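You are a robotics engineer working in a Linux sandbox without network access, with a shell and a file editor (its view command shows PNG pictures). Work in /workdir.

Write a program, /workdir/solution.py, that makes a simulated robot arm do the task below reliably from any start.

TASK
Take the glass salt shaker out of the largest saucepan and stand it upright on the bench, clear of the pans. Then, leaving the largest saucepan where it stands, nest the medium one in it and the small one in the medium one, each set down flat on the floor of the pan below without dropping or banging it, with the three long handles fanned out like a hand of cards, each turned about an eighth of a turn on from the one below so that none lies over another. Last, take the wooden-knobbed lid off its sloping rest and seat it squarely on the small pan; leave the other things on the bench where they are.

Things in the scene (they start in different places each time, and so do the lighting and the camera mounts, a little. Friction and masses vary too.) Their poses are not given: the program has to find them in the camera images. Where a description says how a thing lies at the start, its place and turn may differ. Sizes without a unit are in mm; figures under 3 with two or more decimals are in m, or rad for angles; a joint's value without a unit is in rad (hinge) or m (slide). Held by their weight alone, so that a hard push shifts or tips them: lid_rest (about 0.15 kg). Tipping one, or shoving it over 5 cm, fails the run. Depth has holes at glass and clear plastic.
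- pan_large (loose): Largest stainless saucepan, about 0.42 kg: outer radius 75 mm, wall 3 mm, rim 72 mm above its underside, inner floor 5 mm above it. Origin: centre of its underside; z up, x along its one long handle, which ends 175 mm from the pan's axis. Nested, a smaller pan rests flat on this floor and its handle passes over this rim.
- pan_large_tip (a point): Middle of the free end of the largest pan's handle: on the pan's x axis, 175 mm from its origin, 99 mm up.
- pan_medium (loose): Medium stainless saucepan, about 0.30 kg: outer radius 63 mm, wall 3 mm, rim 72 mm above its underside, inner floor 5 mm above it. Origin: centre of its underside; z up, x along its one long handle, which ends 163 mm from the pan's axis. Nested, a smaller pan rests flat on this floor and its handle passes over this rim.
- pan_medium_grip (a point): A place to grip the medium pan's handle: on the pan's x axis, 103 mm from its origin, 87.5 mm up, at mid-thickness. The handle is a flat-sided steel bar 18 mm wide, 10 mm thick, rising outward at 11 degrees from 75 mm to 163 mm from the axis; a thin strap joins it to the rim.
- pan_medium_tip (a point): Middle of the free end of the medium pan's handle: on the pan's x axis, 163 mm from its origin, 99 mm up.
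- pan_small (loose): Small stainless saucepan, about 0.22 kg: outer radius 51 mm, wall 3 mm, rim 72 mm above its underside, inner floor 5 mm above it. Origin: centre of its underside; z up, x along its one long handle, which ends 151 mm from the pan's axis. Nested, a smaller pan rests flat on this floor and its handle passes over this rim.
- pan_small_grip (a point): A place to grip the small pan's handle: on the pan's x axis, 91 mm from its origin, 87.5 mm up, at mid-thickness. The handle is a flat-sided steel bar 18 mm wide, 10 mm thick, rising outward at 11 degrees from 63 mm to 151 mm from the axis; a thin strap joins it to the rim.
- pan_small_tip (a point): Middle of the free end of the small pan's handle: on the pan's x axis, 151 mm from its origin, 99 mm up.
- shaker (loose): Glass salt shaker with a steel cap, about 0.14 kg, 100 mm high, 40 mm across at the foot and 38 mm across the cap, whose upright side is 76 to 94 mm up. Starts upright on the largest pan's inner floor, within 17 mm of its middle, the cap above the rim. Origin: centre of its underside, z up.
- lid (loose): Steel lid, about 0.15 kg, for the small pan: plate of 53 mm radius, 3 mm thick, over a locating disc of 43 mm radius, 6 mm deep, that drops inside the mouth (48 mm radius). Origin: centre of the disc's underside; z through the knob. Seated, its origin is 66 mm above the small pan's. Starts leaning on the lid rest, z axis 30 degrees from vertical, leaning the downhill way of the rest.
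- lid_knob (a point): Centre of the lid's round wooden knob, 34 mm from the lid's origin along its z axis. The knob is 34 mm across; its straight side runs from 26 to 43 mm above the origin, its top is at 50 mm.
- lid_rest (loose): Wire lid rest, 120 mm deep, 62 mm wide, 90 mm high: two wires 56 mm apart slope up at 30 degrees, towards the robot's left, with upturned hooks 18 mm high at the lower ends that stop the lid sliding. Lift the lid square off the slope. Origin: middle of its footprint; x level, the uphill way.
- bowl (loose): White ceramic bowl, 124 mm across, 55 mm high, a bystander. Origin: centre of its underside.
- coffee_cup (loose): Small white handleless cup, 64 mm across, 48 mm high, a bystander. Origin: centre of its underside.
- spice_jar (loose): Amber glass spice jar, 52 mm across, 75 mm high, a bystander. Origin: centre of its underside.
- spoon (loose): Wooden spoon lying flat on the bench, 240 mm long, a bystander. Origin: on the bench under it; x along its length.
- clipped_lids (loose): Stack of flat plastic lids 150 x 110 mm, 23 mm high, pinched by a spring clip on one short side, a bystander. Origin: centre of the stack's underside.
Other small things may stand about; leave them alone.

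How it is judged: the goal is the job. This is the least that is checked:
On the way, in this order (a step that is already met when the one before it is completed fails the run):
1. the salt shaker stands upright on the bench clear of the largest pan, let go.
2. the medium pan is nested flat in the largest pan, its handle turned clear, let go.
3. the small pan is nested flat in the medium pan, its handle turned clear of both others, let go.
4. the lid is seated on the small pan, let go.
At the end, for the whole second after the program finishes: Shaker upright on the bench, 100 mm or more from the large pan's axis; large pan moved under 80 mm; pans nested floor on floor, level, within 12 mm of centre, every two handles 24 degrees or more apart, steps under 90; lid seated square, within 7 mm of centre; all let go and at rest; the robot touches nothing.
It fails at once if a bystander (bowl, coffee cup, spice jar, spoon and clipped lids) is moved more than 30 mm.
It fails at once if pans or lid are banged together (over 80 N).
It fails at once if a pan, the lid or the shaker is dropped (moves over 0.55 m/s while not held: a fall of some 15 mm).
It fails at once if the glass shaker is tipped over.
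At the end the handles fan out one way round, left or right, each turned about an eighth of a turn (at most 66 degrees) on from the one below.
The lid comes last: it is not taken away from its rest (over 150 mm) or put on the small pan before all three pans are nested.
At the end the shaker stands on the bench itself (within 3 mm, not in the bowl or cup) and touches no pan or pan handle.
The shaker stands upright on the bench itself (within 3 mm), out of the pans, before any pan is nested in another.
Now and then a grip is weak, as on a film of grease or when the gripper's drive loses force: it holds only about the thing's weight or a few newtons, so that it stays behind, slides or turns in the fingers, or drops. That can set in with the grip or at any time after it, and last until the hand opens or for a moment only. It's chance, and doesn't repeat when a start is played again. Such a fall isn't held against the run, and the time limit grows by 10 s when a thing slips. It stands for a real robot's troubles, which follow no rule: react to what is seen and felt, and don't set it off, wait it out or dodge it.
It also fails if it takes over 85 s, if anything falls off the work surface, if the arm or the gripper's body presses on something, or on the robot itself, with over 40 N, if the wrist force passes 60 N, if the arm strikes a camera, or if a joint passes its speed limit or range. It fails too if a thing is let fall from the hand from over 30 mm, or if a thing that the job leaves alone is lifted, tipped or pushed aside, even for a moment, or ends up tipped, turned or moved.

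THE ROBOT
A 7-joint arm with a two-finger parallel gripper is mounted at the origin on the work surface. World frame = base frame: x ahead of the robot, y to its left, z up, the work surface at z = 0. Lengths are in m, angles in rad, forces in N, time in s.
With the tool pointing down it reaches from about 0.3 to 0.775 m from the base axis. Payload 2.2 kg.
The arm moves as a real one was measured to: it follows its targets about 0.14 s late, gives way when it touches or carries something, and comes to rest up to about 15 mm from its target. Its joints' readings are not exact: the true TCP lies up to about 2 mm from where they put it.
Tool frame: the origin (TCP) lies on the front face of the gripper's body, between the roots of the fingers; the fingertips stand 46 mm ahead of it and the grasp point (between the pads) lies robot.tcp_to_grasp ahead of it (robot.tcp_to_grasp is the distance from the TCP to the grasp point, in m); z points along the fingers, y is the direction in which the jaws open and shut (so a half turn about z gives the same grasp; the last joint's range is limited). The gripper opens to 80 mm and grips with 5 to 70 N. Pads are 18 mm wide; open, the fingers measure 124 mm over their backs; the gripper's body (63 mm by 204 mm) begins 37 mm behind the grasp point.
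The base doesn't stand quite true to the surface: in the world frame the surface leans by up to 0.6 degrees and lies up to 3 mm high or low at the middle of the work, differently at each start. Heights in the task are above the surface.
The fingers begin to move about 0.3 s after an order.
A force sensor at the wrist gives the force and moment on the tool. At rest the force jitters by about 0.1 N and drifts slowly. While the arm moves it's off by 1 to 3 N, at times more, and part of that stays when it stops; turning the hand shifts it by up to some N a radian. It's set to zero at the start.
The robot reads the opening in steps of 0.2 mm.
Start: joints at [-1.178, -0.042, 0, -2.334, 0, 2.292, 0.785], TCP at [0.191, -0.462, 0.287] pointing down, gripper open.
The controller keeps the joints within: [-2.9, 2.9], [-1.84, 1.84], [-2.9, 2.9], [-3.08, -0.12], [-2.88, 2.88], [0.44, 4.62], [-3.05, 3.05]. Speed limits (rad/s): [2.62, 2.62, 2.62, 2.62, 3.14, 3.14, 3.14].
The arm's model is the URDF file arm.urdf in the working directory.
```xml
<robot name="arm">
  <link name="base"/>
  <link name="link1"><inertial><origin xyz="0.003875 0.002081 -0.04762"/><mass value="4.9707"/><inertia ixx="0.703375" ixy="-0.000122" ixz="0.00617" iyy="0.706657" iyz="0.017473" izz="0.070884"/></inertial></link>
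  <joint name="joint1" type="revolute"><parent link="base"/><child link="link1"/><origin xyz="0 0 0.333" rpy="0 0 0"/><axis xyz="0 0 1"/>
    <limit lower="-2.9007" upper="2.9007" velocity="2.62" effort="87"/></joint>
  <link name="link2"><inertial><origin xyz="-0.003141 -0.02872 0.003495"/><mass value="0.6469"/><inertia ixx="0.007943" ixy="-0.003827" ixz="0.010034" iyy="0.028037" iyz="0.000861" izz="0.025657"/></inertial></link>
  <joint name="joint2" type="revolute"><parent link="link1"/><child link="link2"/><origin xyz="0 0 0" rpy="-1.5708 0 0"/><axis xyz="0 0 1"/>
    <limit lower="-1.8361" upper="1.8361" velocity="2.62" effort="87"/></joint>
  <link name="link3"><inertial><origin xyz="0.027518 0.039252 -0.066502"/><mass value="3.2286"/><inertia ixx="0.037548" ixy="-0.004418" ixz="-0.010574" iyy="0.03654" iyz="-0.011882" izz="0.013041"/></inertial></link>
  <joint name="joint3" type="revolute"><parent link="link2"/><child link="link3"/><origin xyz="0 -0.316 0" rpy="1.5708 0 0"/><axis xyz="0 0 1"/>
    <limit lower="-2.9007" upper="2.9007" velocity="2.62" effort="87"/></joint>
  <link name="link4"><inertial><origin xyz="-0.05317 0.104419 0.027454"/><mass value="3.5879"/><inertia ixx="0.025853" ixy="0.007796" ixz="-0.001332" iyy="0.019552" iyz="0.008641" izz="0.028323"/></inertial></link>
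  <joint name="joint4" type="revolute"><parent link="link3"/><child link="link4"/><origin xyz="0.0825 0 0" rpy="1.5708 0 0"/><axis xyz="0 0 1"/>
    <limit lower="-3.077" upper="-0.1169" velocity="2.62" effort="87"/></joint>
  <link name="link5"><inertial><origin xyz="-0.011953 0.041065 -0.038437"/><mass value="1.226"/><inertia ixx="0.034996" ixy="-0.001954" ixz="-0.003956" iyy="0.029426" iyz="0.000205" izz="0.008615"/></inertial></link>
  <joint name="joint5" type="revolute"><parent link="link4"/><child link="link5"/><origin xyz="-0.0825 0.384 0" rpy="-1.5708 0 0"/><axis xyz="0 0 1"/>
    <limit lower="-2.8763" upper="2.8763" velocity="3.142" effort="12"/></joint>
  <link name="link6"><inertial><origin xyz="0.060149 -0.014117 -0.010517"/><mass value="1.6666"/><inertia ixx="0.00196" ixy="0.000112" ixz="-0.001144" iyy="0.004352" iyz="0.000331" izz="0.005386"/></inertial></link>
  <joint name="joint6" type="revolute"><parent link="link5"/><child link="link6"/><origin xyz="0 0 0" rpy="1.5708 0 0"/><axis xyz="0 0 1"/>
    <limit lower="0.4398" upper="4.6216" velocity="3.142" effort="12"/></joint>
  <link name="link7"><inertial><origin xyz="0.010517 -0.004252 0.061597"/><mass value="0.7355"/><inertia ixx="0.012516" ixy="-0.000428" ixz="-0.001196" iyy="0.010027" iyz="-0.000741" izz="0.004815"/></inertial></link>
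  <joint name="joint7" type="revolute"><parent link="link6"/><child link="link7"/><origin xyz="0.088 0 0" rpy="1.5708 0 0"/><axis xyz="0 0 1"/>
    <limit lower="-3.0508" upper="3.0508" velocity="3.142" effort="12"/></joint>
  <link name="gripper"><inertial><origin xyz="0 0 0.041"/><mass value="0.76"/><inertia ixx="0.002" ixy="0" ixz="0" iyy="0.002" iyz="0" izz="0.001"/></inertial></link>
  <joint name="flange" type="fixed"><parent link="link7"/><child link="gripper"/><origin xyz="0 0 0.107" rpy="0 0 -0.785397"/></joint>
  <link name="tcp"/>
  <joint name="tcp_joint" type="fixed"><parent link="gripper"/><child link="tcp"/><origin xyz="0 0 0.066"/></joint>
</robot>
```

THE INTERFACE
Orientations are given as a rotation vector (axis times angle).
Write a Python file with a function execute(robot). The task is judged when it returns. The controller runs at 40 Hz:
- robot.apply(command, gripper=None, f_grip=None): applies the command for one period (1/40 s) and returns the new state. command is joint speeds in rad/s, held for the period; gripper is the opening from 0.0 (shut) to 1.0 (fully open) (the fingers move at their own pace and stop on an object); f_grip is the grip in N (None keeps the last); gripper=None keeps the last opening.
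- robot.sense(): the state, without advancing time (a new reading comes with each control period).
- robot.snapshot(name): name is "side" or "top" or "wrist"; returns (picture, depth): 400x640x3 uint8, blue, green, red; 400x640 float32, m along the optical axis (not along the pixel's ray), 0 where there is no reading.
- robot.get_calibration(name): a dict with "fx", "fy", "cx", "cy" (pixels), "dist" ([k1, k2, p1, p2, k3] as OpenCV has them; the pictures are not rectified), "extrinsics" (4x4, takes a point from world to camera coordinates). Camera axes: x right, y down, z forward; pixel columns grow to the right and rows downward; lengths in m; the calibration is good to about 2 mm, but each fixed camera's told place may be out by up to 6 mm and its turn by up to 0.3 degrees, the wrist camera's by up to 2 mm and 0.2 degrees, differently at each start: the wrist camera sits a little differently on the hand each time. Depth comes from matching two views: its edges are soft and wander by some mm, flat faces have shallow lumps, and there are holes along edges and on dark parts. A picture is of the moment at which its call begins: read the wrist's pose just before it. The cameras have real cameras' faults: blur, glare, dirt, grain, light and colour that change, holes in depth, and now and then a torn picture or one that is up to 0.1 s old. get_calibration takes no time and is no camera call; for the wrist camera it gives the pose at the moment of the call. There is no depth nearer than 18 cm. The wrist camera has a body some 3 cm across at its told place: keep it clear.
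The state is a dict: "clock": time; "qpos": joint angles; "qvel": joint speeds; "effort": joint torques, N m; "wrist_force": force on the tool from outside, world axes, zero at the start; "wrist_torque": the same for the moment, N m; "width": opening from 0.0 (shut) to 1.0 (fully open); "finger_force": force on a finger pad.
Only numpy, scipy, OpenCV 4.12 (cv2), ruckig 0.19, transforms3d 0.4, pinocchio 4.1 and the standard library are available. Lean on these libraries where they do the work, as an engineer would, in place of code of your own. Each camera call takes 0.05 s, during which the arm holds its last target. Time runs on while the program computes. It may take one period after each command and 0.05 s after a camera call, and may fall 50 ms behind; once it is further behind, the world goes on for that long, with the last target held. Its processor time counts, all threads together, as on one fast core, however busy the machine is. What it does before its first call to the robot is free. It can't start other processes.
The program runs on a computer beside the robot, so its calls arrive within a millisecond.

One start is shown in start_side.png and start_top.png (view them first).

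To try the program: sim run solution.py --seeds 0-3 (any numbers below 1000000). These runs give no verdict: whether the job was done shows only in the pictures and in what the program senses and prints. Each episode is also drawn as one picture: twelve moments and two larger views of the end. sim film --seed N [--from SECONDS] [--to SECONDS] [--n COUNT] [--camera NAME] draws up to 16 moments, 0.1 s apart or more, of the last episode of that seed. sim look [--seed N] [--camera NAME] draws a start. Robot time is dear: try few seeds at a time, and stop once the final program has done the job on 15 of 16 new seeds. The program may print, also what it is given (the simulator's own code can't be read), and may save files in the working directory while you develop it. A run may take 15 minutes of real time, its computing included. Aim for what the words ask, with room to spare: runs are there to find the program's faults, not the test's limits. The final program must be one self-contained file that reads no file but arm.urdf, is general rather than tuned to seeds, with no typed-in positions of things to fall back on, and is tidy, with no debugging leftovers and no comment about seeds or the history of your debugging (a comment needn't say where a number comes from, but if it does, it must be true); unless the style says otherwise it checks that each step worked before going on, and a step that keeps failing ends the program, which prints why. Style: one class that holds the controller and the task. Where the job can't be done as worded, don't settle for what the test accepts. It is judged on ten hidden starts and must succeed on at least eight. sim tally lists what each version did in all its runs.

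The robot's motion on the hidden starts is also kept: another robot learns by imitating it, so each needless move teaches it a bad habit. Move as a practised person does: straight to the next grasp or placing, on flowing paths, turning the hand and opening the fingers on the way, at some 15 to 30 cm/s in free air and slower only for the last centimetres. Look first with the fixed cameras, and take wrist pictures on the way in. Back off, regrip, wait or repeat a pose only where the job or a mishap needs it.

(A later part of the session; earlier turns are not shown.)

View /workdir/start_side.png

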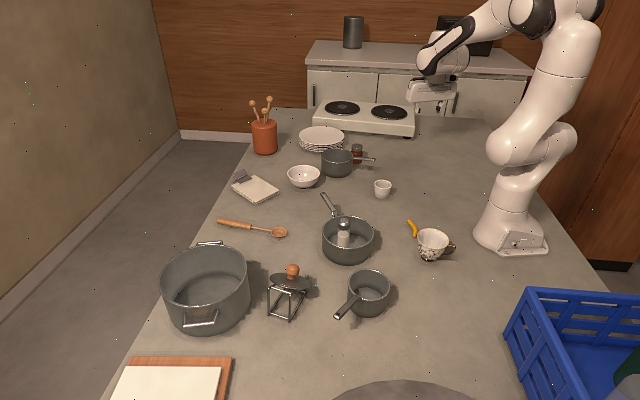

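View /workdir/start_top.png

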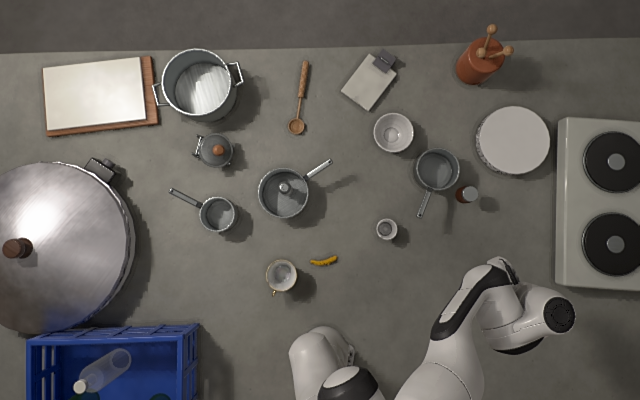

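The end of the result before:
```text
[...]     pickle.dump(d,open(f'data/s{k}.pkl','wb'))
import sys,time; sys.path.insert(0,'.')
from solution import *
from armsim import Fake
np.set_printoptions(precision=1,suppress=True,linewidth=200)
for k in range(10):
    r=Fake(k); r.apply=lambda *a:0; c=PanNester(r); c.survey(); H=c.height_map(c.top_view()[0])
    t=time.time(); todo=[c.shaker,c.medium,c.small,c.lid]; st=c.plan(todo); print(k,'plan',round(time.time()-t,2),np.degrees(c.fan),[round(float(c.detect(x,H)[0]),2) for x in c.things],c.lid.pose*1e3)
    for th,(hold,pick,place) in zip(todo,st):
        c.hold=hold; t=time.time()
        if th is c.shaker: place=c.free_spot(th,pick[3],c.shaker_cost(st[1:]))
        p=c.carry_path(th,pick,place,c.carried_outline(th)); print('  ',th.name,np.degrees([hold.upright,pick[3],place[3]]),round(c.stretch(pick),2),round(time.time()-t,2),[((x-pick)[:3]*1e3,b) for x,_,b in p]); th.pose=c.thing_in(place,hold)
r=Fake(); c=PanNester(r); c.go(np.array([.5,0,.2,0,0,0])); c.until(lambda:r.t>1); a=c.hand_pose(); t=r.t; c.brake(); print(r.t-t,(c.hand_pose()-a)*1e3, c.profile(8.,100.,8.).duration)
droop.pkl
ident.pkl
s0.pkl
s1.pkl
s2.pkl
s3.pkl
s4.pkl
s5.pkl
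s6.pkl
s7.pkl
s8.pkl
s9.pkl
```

```bash
cd /workdir && PYTHONPATH=dev:$PYTHONPATH python3 - <<'E'
from ed import *
rep('''"""Look for a thing from above where it should be, from higher up if need be."""
        for height in (0.23, 0.31, 0.39):
            above = np.r_[self.to_world(thing.pose, thing.grips[0] / 2)[:2], height, self.destination()[3], 0, 0]
''','''"""Look for a thing from above where it should be, from higher up if need be.
        Returns whether it was found."""
        middle = self.to_world(thing.pose, thing.grips[0] / 2)
        for height in (0.23, 0.31, 0.39):
            above = np.r_[middle[:2], height, self.destination()[3], 0, 0]
''')
rep("""                return
        raise Failure(f"the {thing.name} is lost, or lies so that it can't be picked up")
""","""                return True
        return False
""")
rep("""        self.find(thing)
        if by_nest:
""","""        if not self.find(thing):
            raise Failure(f"the {thing.name} is lost, or lies so that it can't be picked up")
        if by_nest and not self.in_place(thing):
""")
save()
E
mkdir -p tops; cat > dev/grab2.py <<'E'
import pickle, os
def execute(robot):
    d={n:(robot.get_calibration(n),) for n in ('top','wrist')}
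    d['top2']=d['top']+tuple(robot.snapshot('top')); d['top']=d['top']+tuple(robot.snapshot('top'))
    k=10
    while 1:
        try: f=open(f'data/s{k}.pkl','xb'); break
        except FileExistsError: k+=1
    pickle.dump(d,f); print('k',k)
E
sim run dev/grab2.py --seeds 20-59 | grep -E "^seed .*ran|^    k" | paste - - | awk '{printf "%s%s ",$2,$NF}'
cat > dev/t3.py <<'E'
import sys,time; sys.path.insert(0,'.')
from solution import *
from armsim import Fake
np.set_printoptions(precision=0,suppress=True,linewidth=200)
for k in range(int(sys.argv[1]),int(sys.argv[2])):
  try:
    r=Fake(k); r.apply=lambda *a:0; c=PanNester(r); c.survey(); H=c.height_map(c.top_view()[0])
    t=time.time(); todo=[c.shaker,c.medium,c.small,c.lid]; st=c.plan(todo); out=f"{k} {time.time()-t:.2f}s fan{np.degrees(c.fan):4.0f} det{min(float(c.detect(x,H)[0]) for x in c.things):.2f}"
    for th,(hold,pick,place) in zip(todo,st):
        c.hold=hold; tree=c.obstacles(th,c.poses()); h=c.hand_outline(th.width+FINGER_ROOM)
        if th is c.shaker: place=c.free_spot(th,place[3],c.shaker_cost(st[1:]))
        o=c.carried_outline(th); p=c.carry_path(th,pick,place,o)
        out+=f" |{th.name[:2]} {c.clearance(tree,h,pick)*1e3:2.0f} {c.clearance(tree,h,place)*1e3:2.0f} n{len(p)} h{p[-1][0][2]*1e3:.0f} up{c.clearance(tree,o,p[-3][0] if len(p)>2 else pick+.006*UP,p[-2][0])*1e3:2.0f}"+(f" g{(hold.point[0]-th.radius)*1e3:.0f}" if th.has_handle else '')+(' L' if hold.upright else '')
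        th.pose=c.thing_in(place,hold)
    print(out)
  except Exception as e: print(k,'EXC',repr(e))
E
echo; for i in 0 1 2 3 4; do OMP_NUM_THREADS=1 python3 dev/t3.py $((i*10)) $((i*10+10)) > /tmp/t3_$i.txt & done; wait; cat /tmp/t3_?.txt
```

```text
20:11 21:10 22:12 23:13 24:15 25:14 26:16 27:17 28:19 29:18 30:20 31:21 32:23 33:22 34:24 35:25 36:27 37:26 38:28 39:29 40:31 41:30 42:32 43:33 44:35 45:34 46:36 47:37 48:38 49:39 50:40 51:41 52:43 53:42 54:44 55:45 56:47 57:46 58:48 59:49 
0 0.33s fan  45 det0.60 |sh 20 20 n2 h182 up 6 |me 20 20 n2 h189 up20 g34 |sm 20 20 n2 h221 up20 g48 |li 20 19 n3 h152 up20
1 0.41s fan  45 det0.60 |sh 19 16 n2 h182 up 6 |me 20 20 n2 h189 up20 g34 |sm 20 20 n2 h196 up20 g48 |li 20 18 n3 h167 up12
2 0.22s fan -45 det0.52 |sh 19 20 n2 h176 up 6 |me 20 20 n2 h206 up20 g34 |sm 20 20 n2 h190 up20 g48 |li 20 19 n3 h145 up20
3 0.44s fan -45 det0.58 |sh 20 20 n2 h174 up 6 |me 20 20 n4 h215 up16 g34 |sm 20 20 n2 h190 up20 g48 |li 20 17 n3 h145 up20 L
4 0.34s fan -45 det0.39 |sh 20 17 n2 h178 up 6 |me 20 20 n2 h184 up20 g34 |sm 20 20 n2 h215 up13 g48 |li 20 19 n3 h146 up20
5 0.22s fan  45 det0.62 |sh 19 17 n2 h178 up 6 |me 20 20 n2 h186 up20 g34 |sm 20 20 n2 h193 up20 g48 |li 20 19 n3 h148 up20
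6 0.28s fan -45 det0.56 |sh 19 20 n2 h182 up 6 |me 20 20 n2 h187 up20 g34 |sm 20 20 n2 h203 up20 g48 |li 20 19 n3 h150 up20
7 0.21s fan -45 det0.60 |sh 20 16 n2 h205 up 6 |me 20 20 n2 h187 up20 g34 |sm 20 20 n2 h195 up12 g48 |li 20 19 n3 h166 up20
8 0.28s fan -45 det0.58 |sh 20 20 n2 h184 up 6 |me 20 20 n2 h190 up20 g34 |sm 20 20 n2 h198 up20 g48 |li 20 19 n3 h177 up20
9 0.33s fan -45 det0.59 |sh 14 20 n2 h182 up 6 |me 20 20 n2 h212 up20 g34 |sm 20 20 n2 h196 up20 g48 |li 20 19 n3 h167 up20
10 0.26s fan -45 det0.62 |sh 15 20 n2 h187 up 6 |me 20 20 n2 h192 up17 g34 |sm 20 20 n2 h200 up20 g48 |li 20 19 n3 h155 up20
11 0.26s fan  45 det0.59 |sh 19 20 n2 h179 up 6 |me 20 20 n2 h215 up20 g34 |sm 20 20 n2 h191 up20 g48 |li 20 19 n3 h162 up20
12 0.38s fan  45 det0.60 |sh 20 20 n2 h179 up 6 |me 20 20 n2 h185 up20 g34 |sm 20 20 n2 h200 up20 g48 |li 20 19 n3 h147 up20
13 0.24s fan -45 det0.50 |sh 15 20 n2 h184 up 6 |me 20 20 n2 h192 up20 g34 |sm 20 20 n2 h199 up20 g48 |li 20 19 n3 h170 up20
14 0.29s fan  45 det0.57 |sh 19 20 n2 h200 up 6 |me 17 20 n2 h181 up17 g34 |sm 20 20 n2 h221 up20 g48 |li 20 19 n3 h144 up20
15 0.30s fan -45 det0.58 |sh 15 20 n2 h175 up 6 |me 20 20 n2 h184 up20 g34 |sm 20 20 n2 h191 up13 g48 |li 20 19 n3 h146 up20
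16 0.30s fan -45 det0.61 |sh 20 20 n2 h168 up 6 |me 20 20 n2 h174 up20 g34 |sm 20 20 n2 h181 up20 g48 |li 20 19 n3 h136 up20
17 0.30s fan -45 det0.61 |sh 19 20 n2 h179 up 6 |me 20 20 n2 h218 up20 g34 |sm 20 20 n2 h194 up20 g48 |li 20 19 n3 h157 up20
18 0.31s fan -45 det0.60 |sh 19 20 n2 h169 up 6 |me 20 20 n2 h175 up20 g34 |sm 20 20 n2 h183 up20 g48 |li 15 19 n3 h146 up 4
19 0.85s fan -45 det0.51 |sh 16 20 n2 h178 up 6 |me  3 20 n2 h212 up 2 g48 |sm 20 20 n2 h193 up20 g48 |li 16 17 n3 h164 up 6 L
20 0.27s fan  45 det0.62 |sh 19 20 n2 h167 up 6 |me 20 20 n2 h175 up13 g34 |sm 20 20 n2 h191 up20 g48 |li 20 19 n3 h154 up20
21 0.84s fan  53 det0.60 |sh 18 19 n2 h200 up 6 |me 20 20 n2 h222 up20 g34 |sm 20 20 n2 h214 up20 g48 |li 20 19 n3 h153 up20
22 0.22s fan  45 det0.60 |sh 19 20 n2 h178 up 6 |me 20 20 n2 h183 up20 g34 |sm 20 20 n2 h191 up20 g48 |li 20 19 n3 h146 up20
23 0.29s fan  45 det0.59 |sh 20 20 n2 h180 up 6 |me 18 20 n2 h203 up14 g34 |sm 20 20 n2 h195 up20 g48 |li 20 19 n3 h166 up20
24 0.25s fan -45 det0.53 |sh 16 20 n2 h172 up 6 |me 20 20 n2 h195 up11 g34 |sm 20 20 n2 h187 up20 g48 |li 20 19 n3 h158 up20
25 0.27s fan  45 det0.61 |sh 18 20 n2 h182 up 6 |me 20 20 n2 h197 up20 g34 |sm 20 20 n2 h229 up20 g48 |li 20 19 n3 h160 up20
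26 0.34s fan -45 det0.61 |sh 19 20 n2 h180 up 6 |me 20 20 n2 h218 up13 g34 |sm 20 20 n2 h193 up20 g48 |li 20 19 n3 h164 up20
27 0.93s fan  45 det0.61 |sh 18 20 n2 h193 up 6 |me 19 20 n2 h230 up20 g34 |sm 20 20 n2 h206 up20 g48 |li 20 17 n3 h161 up20 L
28 0.28s fan -45 det0.60 |sh 19 20 n2 h174 up 6 |me 20 20 n2 h184 up20 g48 |sm 20 20 n2 h189 up20 g48 |li 20 19 n3 h144 up20
29 0.20s fan -45 det0.64 |sh 18 20 n2 h181 up 6 |me 20 20 n2 h203 up20 g34 |sm 20 20 n2 h219 up20 g48 |li 20 19 n3 h150 up20
30 0.25s fan  45 det0.63 |sh 20 20 n2 h184 up 6 |me 20 20 n2 h223 up20 g34 |sm 20 20 n2 h199 up20 g48 |li 20 19 n3 h154 up20
31 0.28s fan  45 det0.60 |sh 19 20 n2 h178 up 6 |me 20 20 n2 h182 up20 g34 |sm 20 20 n2 h206 up20 g48 |li 20 19 n3 h145 up20
32 0.22s fan  45 det0.60 |sh 20 20 n2 h178 up 6 |me 20 20 n2 h216 up20 g34 |sm 20 20 n2 h192 up20 g48 |li 20 19 n3 h146 up20
33 0.29s fan  45 det0.59 |sh 17 18 n2 h181 up 6 |me 20 20 n2 h187 up20 g34 |sm 20 20 n2 h219 up20 g48 |li 20 19 n3 h166 up20
34 0.23s fan -45 det0.62 |sh 16 20 n2 h183 up 6 |me 20 20 n2 h221 up20 g34 |sm 20 20 n2 h197 up20 g48 |li 20 19 n3 h160 up20
35 0.29s fan -45 det0.48 |sh 17 20 n2 h172 up 6 |me 20 20 n2 h178 up20 g34 |sm 20 20 n2 h186 up20 g48 |li 20 19 n3 h141 up20
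36 0.35s fan -45 det0.63 |sh 16 20 n2 h175 up 6 |me 20 20 n2 h212 up14 g34 |sm 20 20 n2 h188 up20 g48 |li 20 19 n3 h143 up20
37 0.33s fan -45 det0.59 |sh 19 20 n2 h183 up 6 |me 20 20 n2 h206 up20 g34 |sm 20 20 n2 h206 up20 g48 |li 20 19 n3 h153 up20
38 0.23s fan  45 det0.58 |sh 17 20 n2 h179 up 6 |me 20 20 n2 h217 up20 g34 |sm 20 20 n2 h193 up20 g48 |li 20 19 n3 h148 up20
39 0.28s fan -45 det0.57 |sh 19 20 n2 h183 up 6 |me 20 20 n4 h212 up10 g34 |sm 20 20 n2 h196 up20 g48 |li 20 19 n3 h175 up20
40 0.28s fan  45 det0.64 |sh 20 20 n2 h179 up 6 |me 20 20 n2 h184 up20 g34 |sm 20 20 n2 h191 up20 g48 |li 20 19 n3 h146 up20
41 0.27s fan  45 det0.55 |sh 19 20 n2 h183 up 6 |me 20 20 n2 h190 up20 g34 |sm 20 20 n2 h198 up20 g48 |li 20 19 n3 h169 up20
42 0.25s fan -45 det0.57 |sh 19 20 n2 h179 up 6 |me 20 20 n2 h218 up20 g34 |sm 20 20 n2 h194 up20 g48 |li 20 19 n3 h148 up20
43 0.27s fan  45 det0.64 |sh 20 17 n2 h177 up 6 |me 20 20 n2 h216 up20 g34 |sm 20 20 n2 h191 up20 g48 |li 20 19 n3 h154 up20
44 0.22s fan  45 det0.58 |sh 19 20 n2 h183 up 6 |me 20 20 n2 h197 up20 g34 |sm 20 20 n2 h197 up11 g48 |li 16 16 n3 h167 up20 L
45 0.29s fan  45 det0.65 |sh 17 20 n2 h170 up 6 |me 20 20 n2 h192 up20 g34 |sm 20 20 n2 h183 up20 g48 |li 20 19 n3 h138 up20
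46 0.25s fan  45 det0.58 |sh 20 20 n2 h177 up 6 |me 20 20 n2 h193 up20 g34 |sm 20 20 n2 h192 up20 g48 |li 13 19 n5 h171 up 9
47 0.24s fan -45 det0.59 |sh 19 20 n2 h173 up 6 |me 20 20 n2 h180 up20 g34 |sm 20 20 n2 h211 up20 g48 |li 20 19 n3 h142 up20
48 0.30s fan -45 det0.61 |sh 17 20 n2 h167 up 6 |me 20 20 n2 h191 up20 g34 |sm 20 20 n2 h182 up20 g48 |li 20 19 n3 h153 up20
49 0.21s fan -45 det0.60 |sh 19 20 n2 h184 up 6 |me 20 20 n2 h191 up20 g34 |sm 20 20 n2 h231 up20 g48 |li 20 19 n3 h153 up20
```

```bash
cd /workdir && cat > dev/t12.py <<'E'
import sys; sys.path.insert(0,'.')
from solution import *
from armsim import Fake
ims=[]
for k in map(int,sys.argv[1:]):
    r=Fake(k); r.apply=lambda *a:0; c=PanNester(r); c.survey(); cal=r.D['top'][0]; Z=3
    im=cv2.resize(r.D['top'][1],None,fx=Z,fy=Z,interpolation=cv2.INTER_CUBIC); E=cal['extrinsics']
    def draw(P,col):
        u=cv2.projectPoints(P,cv2.Rodrigues(E[:3,:3])[0],E[:3,3],np.array([[cal['fx'],0,cal['cx']],[0,cal['fy'],cal['cy']],[0,0,1]]),np.array(cal['dist']))[0][:,0]
        for p in (u+.5)*Z: cv2.circle(im,tuple(map(int,p)),1,col,-1)
    todo=[c.shaker,c.medium,c.small,c.lid]; st=c.plan(todo); draw(c.clutter[c.clutter[:,2]>.06],(0,0,255))
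    for th,(hold,pick,place) in list(zip(todo,st))[1:]:
        draw(c.to_world(pick,c.hand_outline(th.width+FINGER_ROOM)),(255,0,0))
        if th.has_handle: draw(c.to_world(c.thing_in(place,hold),th.outline),(0,160,0))
    ims.append(im[300:950,500:1450])
cv2.imwrite('dev/a.png',np.vstack([np.hstack(ims[i:i+2]) for i in range(0,len(ims),2)]))
E
python3 dev/t12.py 19 18 21 46
```

View /workdir/dev/a.png

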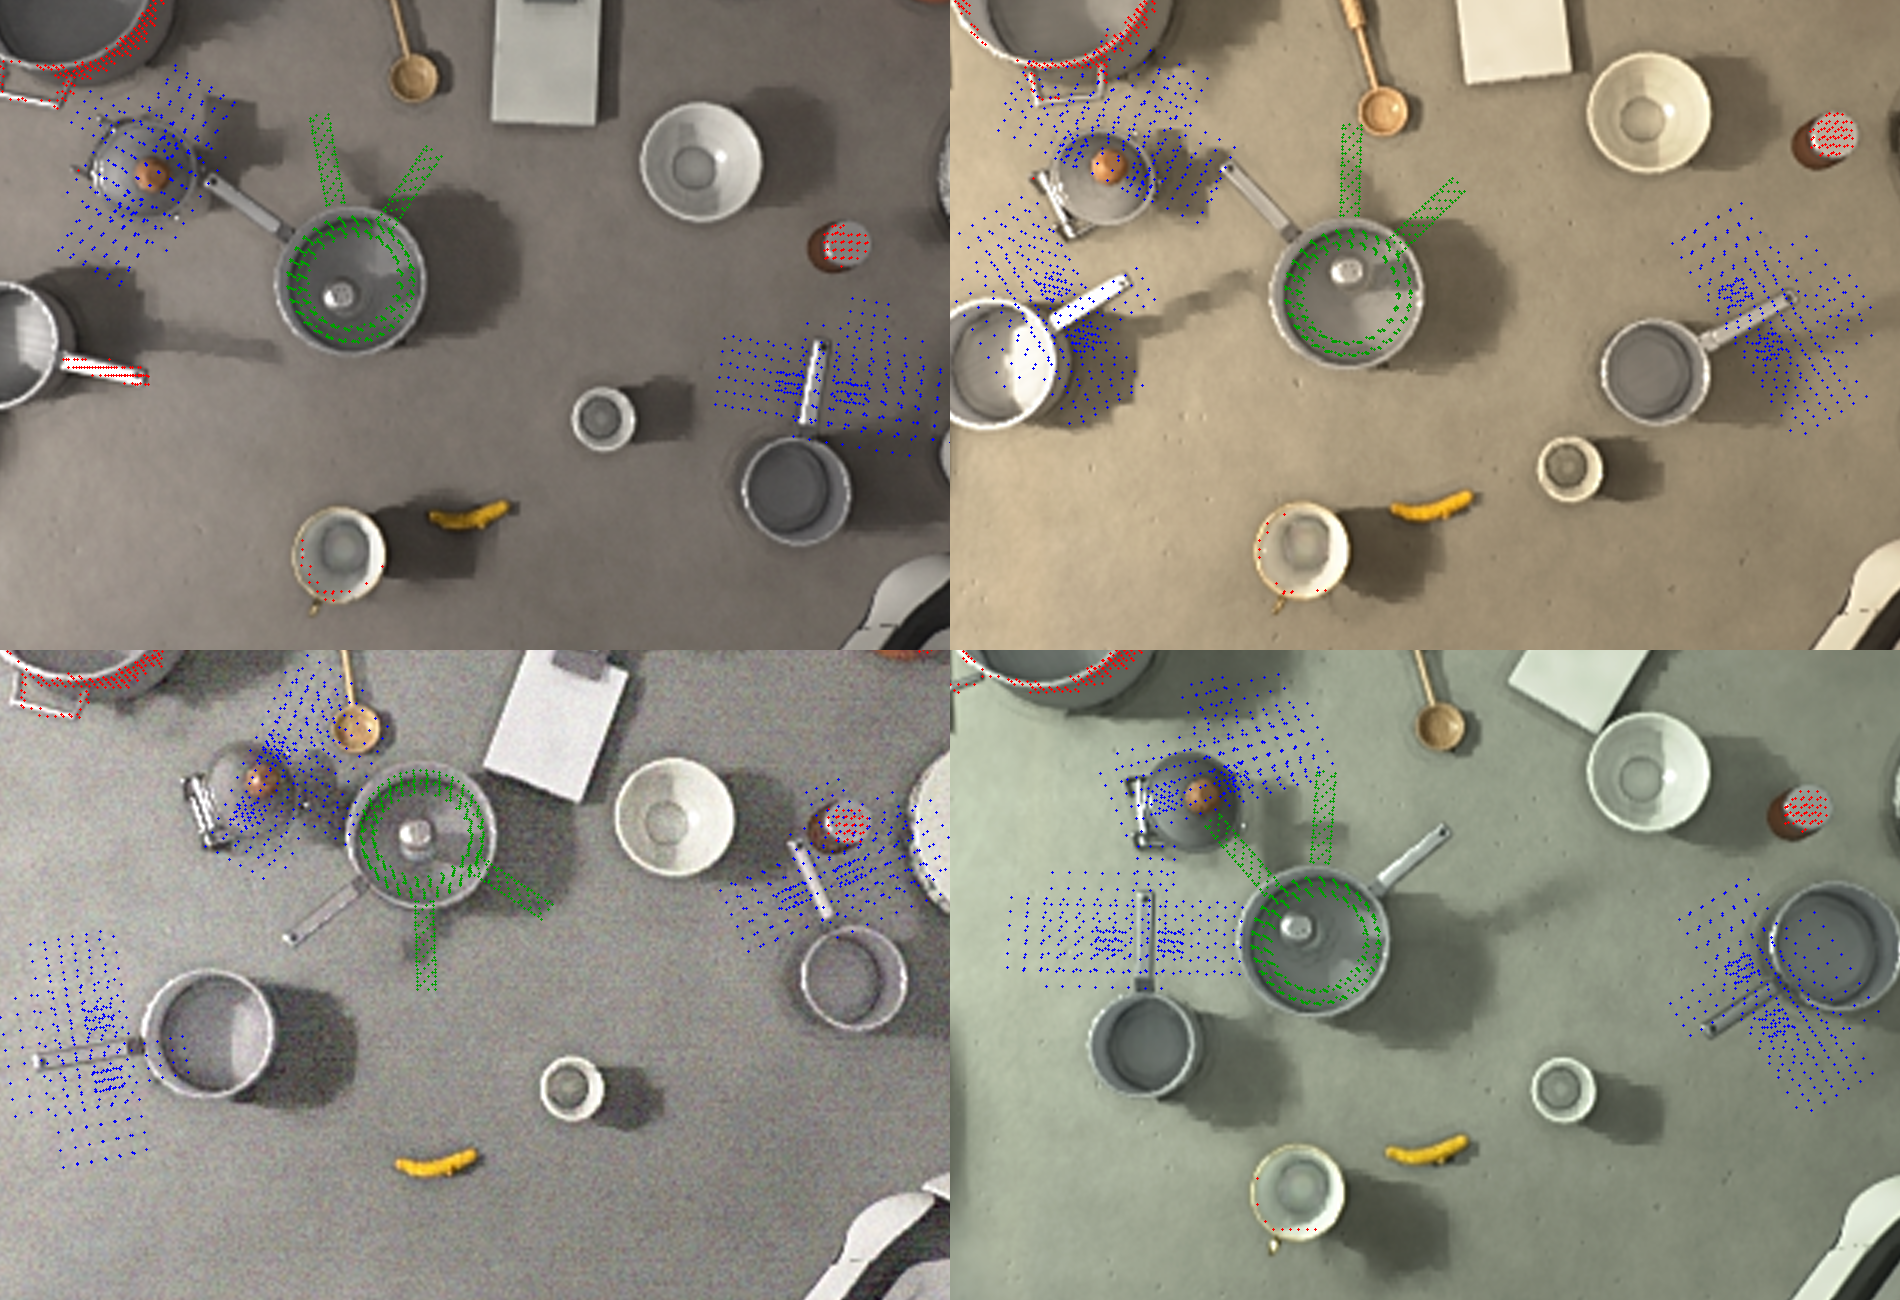

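```bash
cd /workdir && PYTHONPATH=dev:$PYTHONPATH python3 - <<'E'
from ed import *
between("                yaws = np.radians(np.arange(0, 360, 2))","                matches.append((ring","""                handle = ndimage.gaussian_filter1d(self.handle_scores(thing, xy, heights), 1, mode="wrap")
                best = np.argmax(handle)
""")
rep("* handle[best], pose_at(xy, 0, yaws[best])))","* handle[best], pose_at(xy, 0, np.radians(best))))")
rep("""handle = ndimage.gaussian_filter1d(self.handle_scores(thing, xy, heights), 1, mode="wrap")""","handle = self.handle_scores(thing, xy, heights)")
rep("""    def wrist_view(self):""",'''    def handle_scores(self, pan, xy, heights):
        """For each degree round a pan at xy, how much like a handle that way looks, from 0 to 1:
        a bar at the handle's height, with lower ground beside it."""
        ways = np.exp(1j * np.radians(np.arange(360)))[:, None]
        along, _, top = np.array([self.handle_point(pan.radius, out)
                                  for out in np.linspace(0.012, 0.092, 11)]).T
        bar, left, right = (heights[self.cells_of(xy + np.dstack([line.real, line.imag]))] - top
                            for line in (ways * (along + 1j * side) for side in (0, 0.024, -0.024)))
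        flanked = np.mean([left > -0.03, right > -0.03], axis=0)
        score = np.mean(((np.abs(bar) < 0.018) + 0.5 * np.isnan(bar)) * (1 - 0.8 * flanked), axis=1)
        return ndimage.gaussian_filter1d(score, 2, mode="wrap")

    def wrist_view(self):''')
rep("""        half_turns, crowding = np.pi * np.arange(-2, 3), 0.0
""","""        half_turns, crowding, lift = np.pi * np.arange(-2, 3), 0.0, np.zeros(6)
""")
rep("""            if slope > 3 * LEVEL:
""","""            if slope > 3 * LEVEL:
                lift[:3] = 0.025 * self.rotation(pose)[:, 2] + 0.04 * UP[:3]
                crowding = tightness(thing.outline, pose + lift)
""")
rep("""            penalty += tightness(hand, pick)
""","""            penalty += tightness(hand, pick, np.r_[(pick + lift)[:4], 0, 0] if lift.any() else pick)
""")
save()
E
cat > dev/t13.py <<'E'
import sys; sys.path.insert(0,'.')
from solution import *
from armsim import Fake
import v11
o=[]
for k in range(50):
    r=Fake(k); r.apply=lambda *a:0; c=PanNester(r); c.survey(); H=c.height_map(c.top_view()[0]); d=v11.PanNester(r); d.survey()
    for t,u in zip(c.things[:3],d.things):
        s=c.handle_scores(t,t.pose[:2],H); b=s.argmax(); far=np.abs((np.arange(360)-b+180)%360-180)>20
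        o.append((round(s[b]-s[far].max(),2),round(s[b],2),k,t.name,round(np.degrees(c.wrap(t.pose[3]-u.pose[3]))),round(np.abs(t.pose-u.pose)[:2].max()*1e3),round(c.detect(t,H)[0],2)))
for x in sorted(o)[:10]: print(*x)
print('changed',[x for x in o if abs(x[4])>2 or x[5]]); print('min det',sorted(x[6] for x in o)[:6])
E
OMP_NUM_THREADS=1 python3 dev/t13.py | sed 's/np.float64//g'; for i in 0 1 2 3 4; do OMP_NUM_THREADS=1 python3 dev/t3.py $((i*10)) $((i*10+10)) > /tmp/t3_$i.txt & done; wait; cat /tmp/t3_?.txt
```

```text
0.44 0.79 21 medium pan -1 0 0.49
0.45 0.85 30 medium pan 1 0 0.58
0.5 0.9 6 small pan 1 0 0.57
0.51 0.86 21 large pan 2 0 0.52
0.51 0.92 0 medium pan 0 0 0.63
0.52 0.89 3 medium pan 1 0 0.58
0.53 0.75 14 large pan 0 0 0.49
0.53 0.75 28 large pan 0 0 0.48
0.53 0.84 43 large pan 0 0 0.54
0.53 0.9 17 large pan 0 0 0.55
changed [((0.56), (0.91), 19, 'medium pan', 137, 0, (0.63))]
min det [(0.41), (0.42), (0.42), (0.43), (0.45), (0.46)]
0 0.51s fan  45 det0.53 |sh 20 20 n2 h182 up 6 |me 20 20 n2 h189 up20 g34 |sm 20 20 n2 h221 up20 g48 |li 20 19 n3 h152 up20
1 0.30s fan  45 det0.48 |sh 19 18 n2 h182 up 6 |me 20 20 n2 h189 up20 g34 |sm 20 20 n2 h196 up20 g48 |li  3 19 n3 h167 up 2
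2 0.36s fan -45 det0.42 |sh 19 20 n2 h176 up 6 |me 20 20 n2 h206 up20 g34 |sm 20 20 n2 h190 up20 g48 |li 20 19 n3 h145 up20
3 0.26s fan -45 det0.51 |sh 20 20 n2 h174 up 6 |me 20 20 n4 h215 up14 g34 |sm 20 20 n2 h190 up20 g48 |li 20 17 n3 h145 up20 L
4 0.30s fan -45 det0.53 |sh 20 19 n2 h178 up 6 |me 20 20 n2 h184 up20 g34 |sm 20 20 n2 h215 up13 g48 |li 20 19 n3 h146 up20
5 0.29s fan  45 det0.55 |sh 19 17 n2 h178 up 6 |me 20 20 n2 h186 up20 g34 |sm 20 20 n2 h193 up20 g48 |li 20 19 n3 h148 up20
6 0.27s fan -45 det0.48 |sh 19 20 n2 h182 up 6 |me 20 20 n2 h187 up20 g34 |sm 20 20 n2 h203 up20 g48 |li 20 19 n3 h150 up20
7 0.30s fan -45 det0.50 |sh 20 16 n2 h205 up 6 |me 20 20 n2 h187 up20 g34 |sm 20 20 n2 h195 up14 g48 |li 20 19 n3 h166 up20
8 0.28s fan -45 det0.51 |sh 20 20 n2 h184 up 6 |me 20 20 n2 h190 up20 g34 |sm 20 20 n2 h198 up20 g48 |li 20 19 n3 h177 up20
9 0.26s fan -45 det0.49 |sh 14 20 n2 h182 up 6 |me 20 20 n2 h212 up20 g34 |sm 20 20 n2 h196 up20 g48 |li 20 19 n3 h167 up20
10 0.46s fan -45 det0.53 |sh 15 20 n2 h187 up 6 |me 20 20 n2 h192 up17 g34 |sm 20 20 n2 h200 up20 g48 |li 20 19 n3 h155 up20
11 0.31s fan  45 det0.45 |sh 19 20 n2 h179 up 6 |me 20 20 n2 h215 up15 g34 |sm 20 20 n2 h191 up20 g48 |li 20 19 n3 h162 up20
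12 0.30s fan  45 det0.51 |sh 20 20 n2 h179 up 6 |me 20 20 n2 h185 up20 g34 |sm 20 20 n2 h200 up20 g48 |li 20 19 n3 h147 up20
13 0.38s fan -45 det0.42 |sh 15 20 n2 h184 up 6 |me 20 20 n2 h192 up20 g34 |sm 20 20 n2 h199 up20 g48 |li 20 19 n3 h170 up20
14 0.50s fan  45 det0.49 |sh 19 20 n2 h200 up 6 |me 16 20 n2 h181 up16 g34 |sm 20 20 n2 h221 up20 g48 |li 20 19 n3 h144 up20
15 0.47s fan -45 det0.49 |sh 15 20 n2 h175 up 6 |me 20 20 n2 h184 up20 g34 |sm 20 20 n2 h191 up13 g48 |li 20 19 n3 h146 up20
16 0.29s fan -45 det0.46 |sh 20 20 n2 h168 up 6 |me 20 20 n2 h174 up20 g34 |sm 20 20 n2 h181 up20 g48 |li 20 19 n3 h136 up20
17 0.30s fan -45 det0.54 |sh 19 20 n2 h179 up 6 |me 20 20 n2 h218 up20 g34 |sm 20 20 n2 h194 up20 g48 |li 20 19 n3 h157 up20
18 0.29s fan -45 det0.50 |sh 19 20 n2 h169 up 6 |me 20 20 n2 h175 up20 g34 |sm 20 20 n2 h183 up20 g48 |li 20 16 n3 h146 up20
19 0.70s fan -45 det0.54 |sh 16 20 n2 h178 up 6 |me 20 20 n2 h193 up20 g34 |sm 20 20 n2 h193 up20 g48 |li 16 17 n3 h164 up 6 L
20 0.45s fan  45 det0.51 |sh 19 20 n2 h167 up 6 |me 20 20 n2 h175 up13 g34 |sm 20 20 n2 h191 up20 g48 |li 20 19 n3 h154 up20
21 1.35s fan  53 det0.49 |sh 18 19 n2 h200 up 6 |me 20 20 n2 h222 up20 g34 |sm 20 20 n2 h214 up20 g48 |li 20 19 n3 h153 up20
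22 0.28s fan  45 det0.52 |sh 19 20 n2 h178 up 6 |me 20 20 n2 h183 up20 g34 |sm 20 20 n2 h191 up20 g48 |li 20 19 n3 h146 up20
23 0.31s fan  45 det0.47 |sh 20 20 n2 h180 up 6 |me 18 20 n2 h203 up14 g34 |sm 20 20 n2 h195 up20 g48 |li 20 19 n3 h166 up20
24 0.25s fan -45 det0.47 |sh 17 20 n2 h172 up 6 |me 20 20 n2 h195 up11 g34 |sm 20 20 n2 h187 up20 g48 |li 20 19 n3 h158 up20
25 0.32s fan  45 det0.52 |sh 18 20 n2 h182 up 6 |me 20 20 n2 h197 up20 g34 |sm 20 20 n2 h229 up20 g48 |li 20 19 n3 h160 up20
26 0.24s fan -45 det0.53 |sh 19 20 n2 h180 up 6 |me 20 20 n2 h218 up12 g34 |sm 20 20 n2 h193 up20 g48 |li 20 19 n3 h164 up20
27 0.28s fan  45 det0.50 |sh 18 19 n2 h193 up 6 |me 19 20 n2 h230 up20 g34 |sm 20 20 n2 h206 up20 g48 |li 20 17 n3 h161 up20 L
28 0.24s fan -45 det0.48 |sh 19 20 n2 h174 up 6 |me 20 20 n2 h184 up20 g48 |sm 20 20 n2 h189 up20 g48 |li 20 19 n3 h144 up20
29 0.24s fan -45 det0.54 |sh 18 20 n2 h181 up 6 |me 20 20 n2 h203 up20 g34 |sm 20 20 n2 h219 up20 g48 |li 20 19 n3 h150 up20
30 0.33s fan  45 det0.53 |sh 20 20 n2 h184 up 6 |me 20 20 n2 h223 up14 g34 |sm 20 20 n2 h199 up20 g48 |li 20 19 n3 h154 up20
31 0.31s fan  45 det0.50 |sh 19 20 n2 h178 up 6 |me 20 20 n2 h182 up20 g34 |sm 20 20 n2 h206 up20 g48 |li 20 19 n3 h145 up20
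32 0.36s fan  45 det0.50 |sh 20 20 n2 h178 up 6 |me 20 20 n2 h216 up20 g34 |sm 20 20 n2 h192 up20 g48 |li 20 19 n3 h146 up20
33 0.23s fan  45 det0.51 |sh 17 18 n2 h181 up 6 |me 20 20 n2 h187 up20 g34 |sm 20 20 n2 h219 up20 g48 |li 20 19 n3 h166 up20
34 0.29s fan -45 det0.51 |sh 16 20 n2 h183 up 6 |me 20 20 n2 h221 up20 g34 |sm 20 20 n2 h197 up20 g48 |li 20 19 n3 h160 up20
35 0.48s fan -45 det0.43 |sh 17 20 n2 h172 up 6 |me 20 20 n2 h178 up20 g34 |sm 20 20 n2 h186 up20 g48 |li 20 19 n3 h141 up20
36 0.35s fan -45 det0.55 |sh 16 20 n2 h175 up 6 |me 20 20 n2 h212 up14 g34 |sm 20 20 n2 h188 up20 g48 |li 20 19 n3 h143 up20
37 0.27s fan -45 det0.50 |sh 19 20 n2 h183 up 6 |me 20 20 n2 h206 up20 g34 |sm 20 20 n2 h206 up20 g48 |li 20 19 n3 h153 up20
38 0.32s fan  45 det0.49 |sh 17 20 n2 h179 up 6 |me 20 20 n2 h209 up20 g34 |sm 20 20 n2 h193 up20 g48 |li 20 18 n3 h148 up20
39 0.23s fan -45 det0.48 |sh 19 19 n2 h183 up 6 |me 20 20 n4 h212 up12 g34 |sm 20 20 n2 h196 up20 g48 |li 20 19 n3 h175 up20
40 0.37s fan  45 det0.56 |sh 20 20 n2 h179 up 6 |me 20 20 n2 h184 up20 g34 |sm 20 20 n2 h191 up20 g48 |li 20 19 n3 h146 up20
41 0.27s fan  45 det0.41 |sh 19 20 n2 h183 up 6 |me 20 20 n2 h190 up20 g34 |sm 20 20 n2 h198 up20 g48 |li 20 19 n3 h169 up20
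42 0.31s fan -45 det0.46 |sh 19 20 n2 h179 up 6 |me 20 20 n2 h218 up20 g34 |sm 20 20 n2 h194 up16 g48 |li 20 19 n3 h148 up20
43 0.24s fan  45 det0.54 |sh 20 17 n2 h177 up 6 |me 20 20 n2 h216 up20 g34 |sm 20 20 n2 h191 up20 g48 |li 20 19 n3 h154 up20
44 0.32s fan  45 det0.48 |sh 19 20 n2 h183 up 6 |me 20 20 n2 h197 up20 g34 |sm 20 20 n2 h197 up11 g48 |li 16 16 n3 h167 up20 L
45 0.25s fan  45 det0.56 |sh 17 20 n2 h170 up 6 |me 20 20 n2 h192 up20 g34 |sm 20 20 n2 h183 up20 g48 |li 20 19 n3 h138 up20
46 0.88s fan  53 det0.46 |sh 20 20 n2 h177 up 6 |me 20 20 n2 h201 up20 g34 |sm 20 20 n2 h192 up20 g48 |li 20 19 n3 h171 up 5
47 0.22s fan -45 det0.48 |sh 19 20 n2 h173 up 6 |me 20 20 n2 h180 up20 g34 |sm 20 20 n2 h211 up20 g48 |li 20 19 n3 h142 up20
48 0.36s fan -45 det0.48 |sh 17 20 n2 h175 up 6 |me 20 20 n2 h191 up20 g34 |sm 20 20 n2 h182 up20 g48 |li 20 19 n3 h153 up20
49 0.24s fan -45 det0.47 |sh 19 20 n2 h184 up 6 |me 20 20 n2 h191 up20 g34 |sm 20 20 n2 h231 up20 g48 |li 20 19 n3 h153 up20
```

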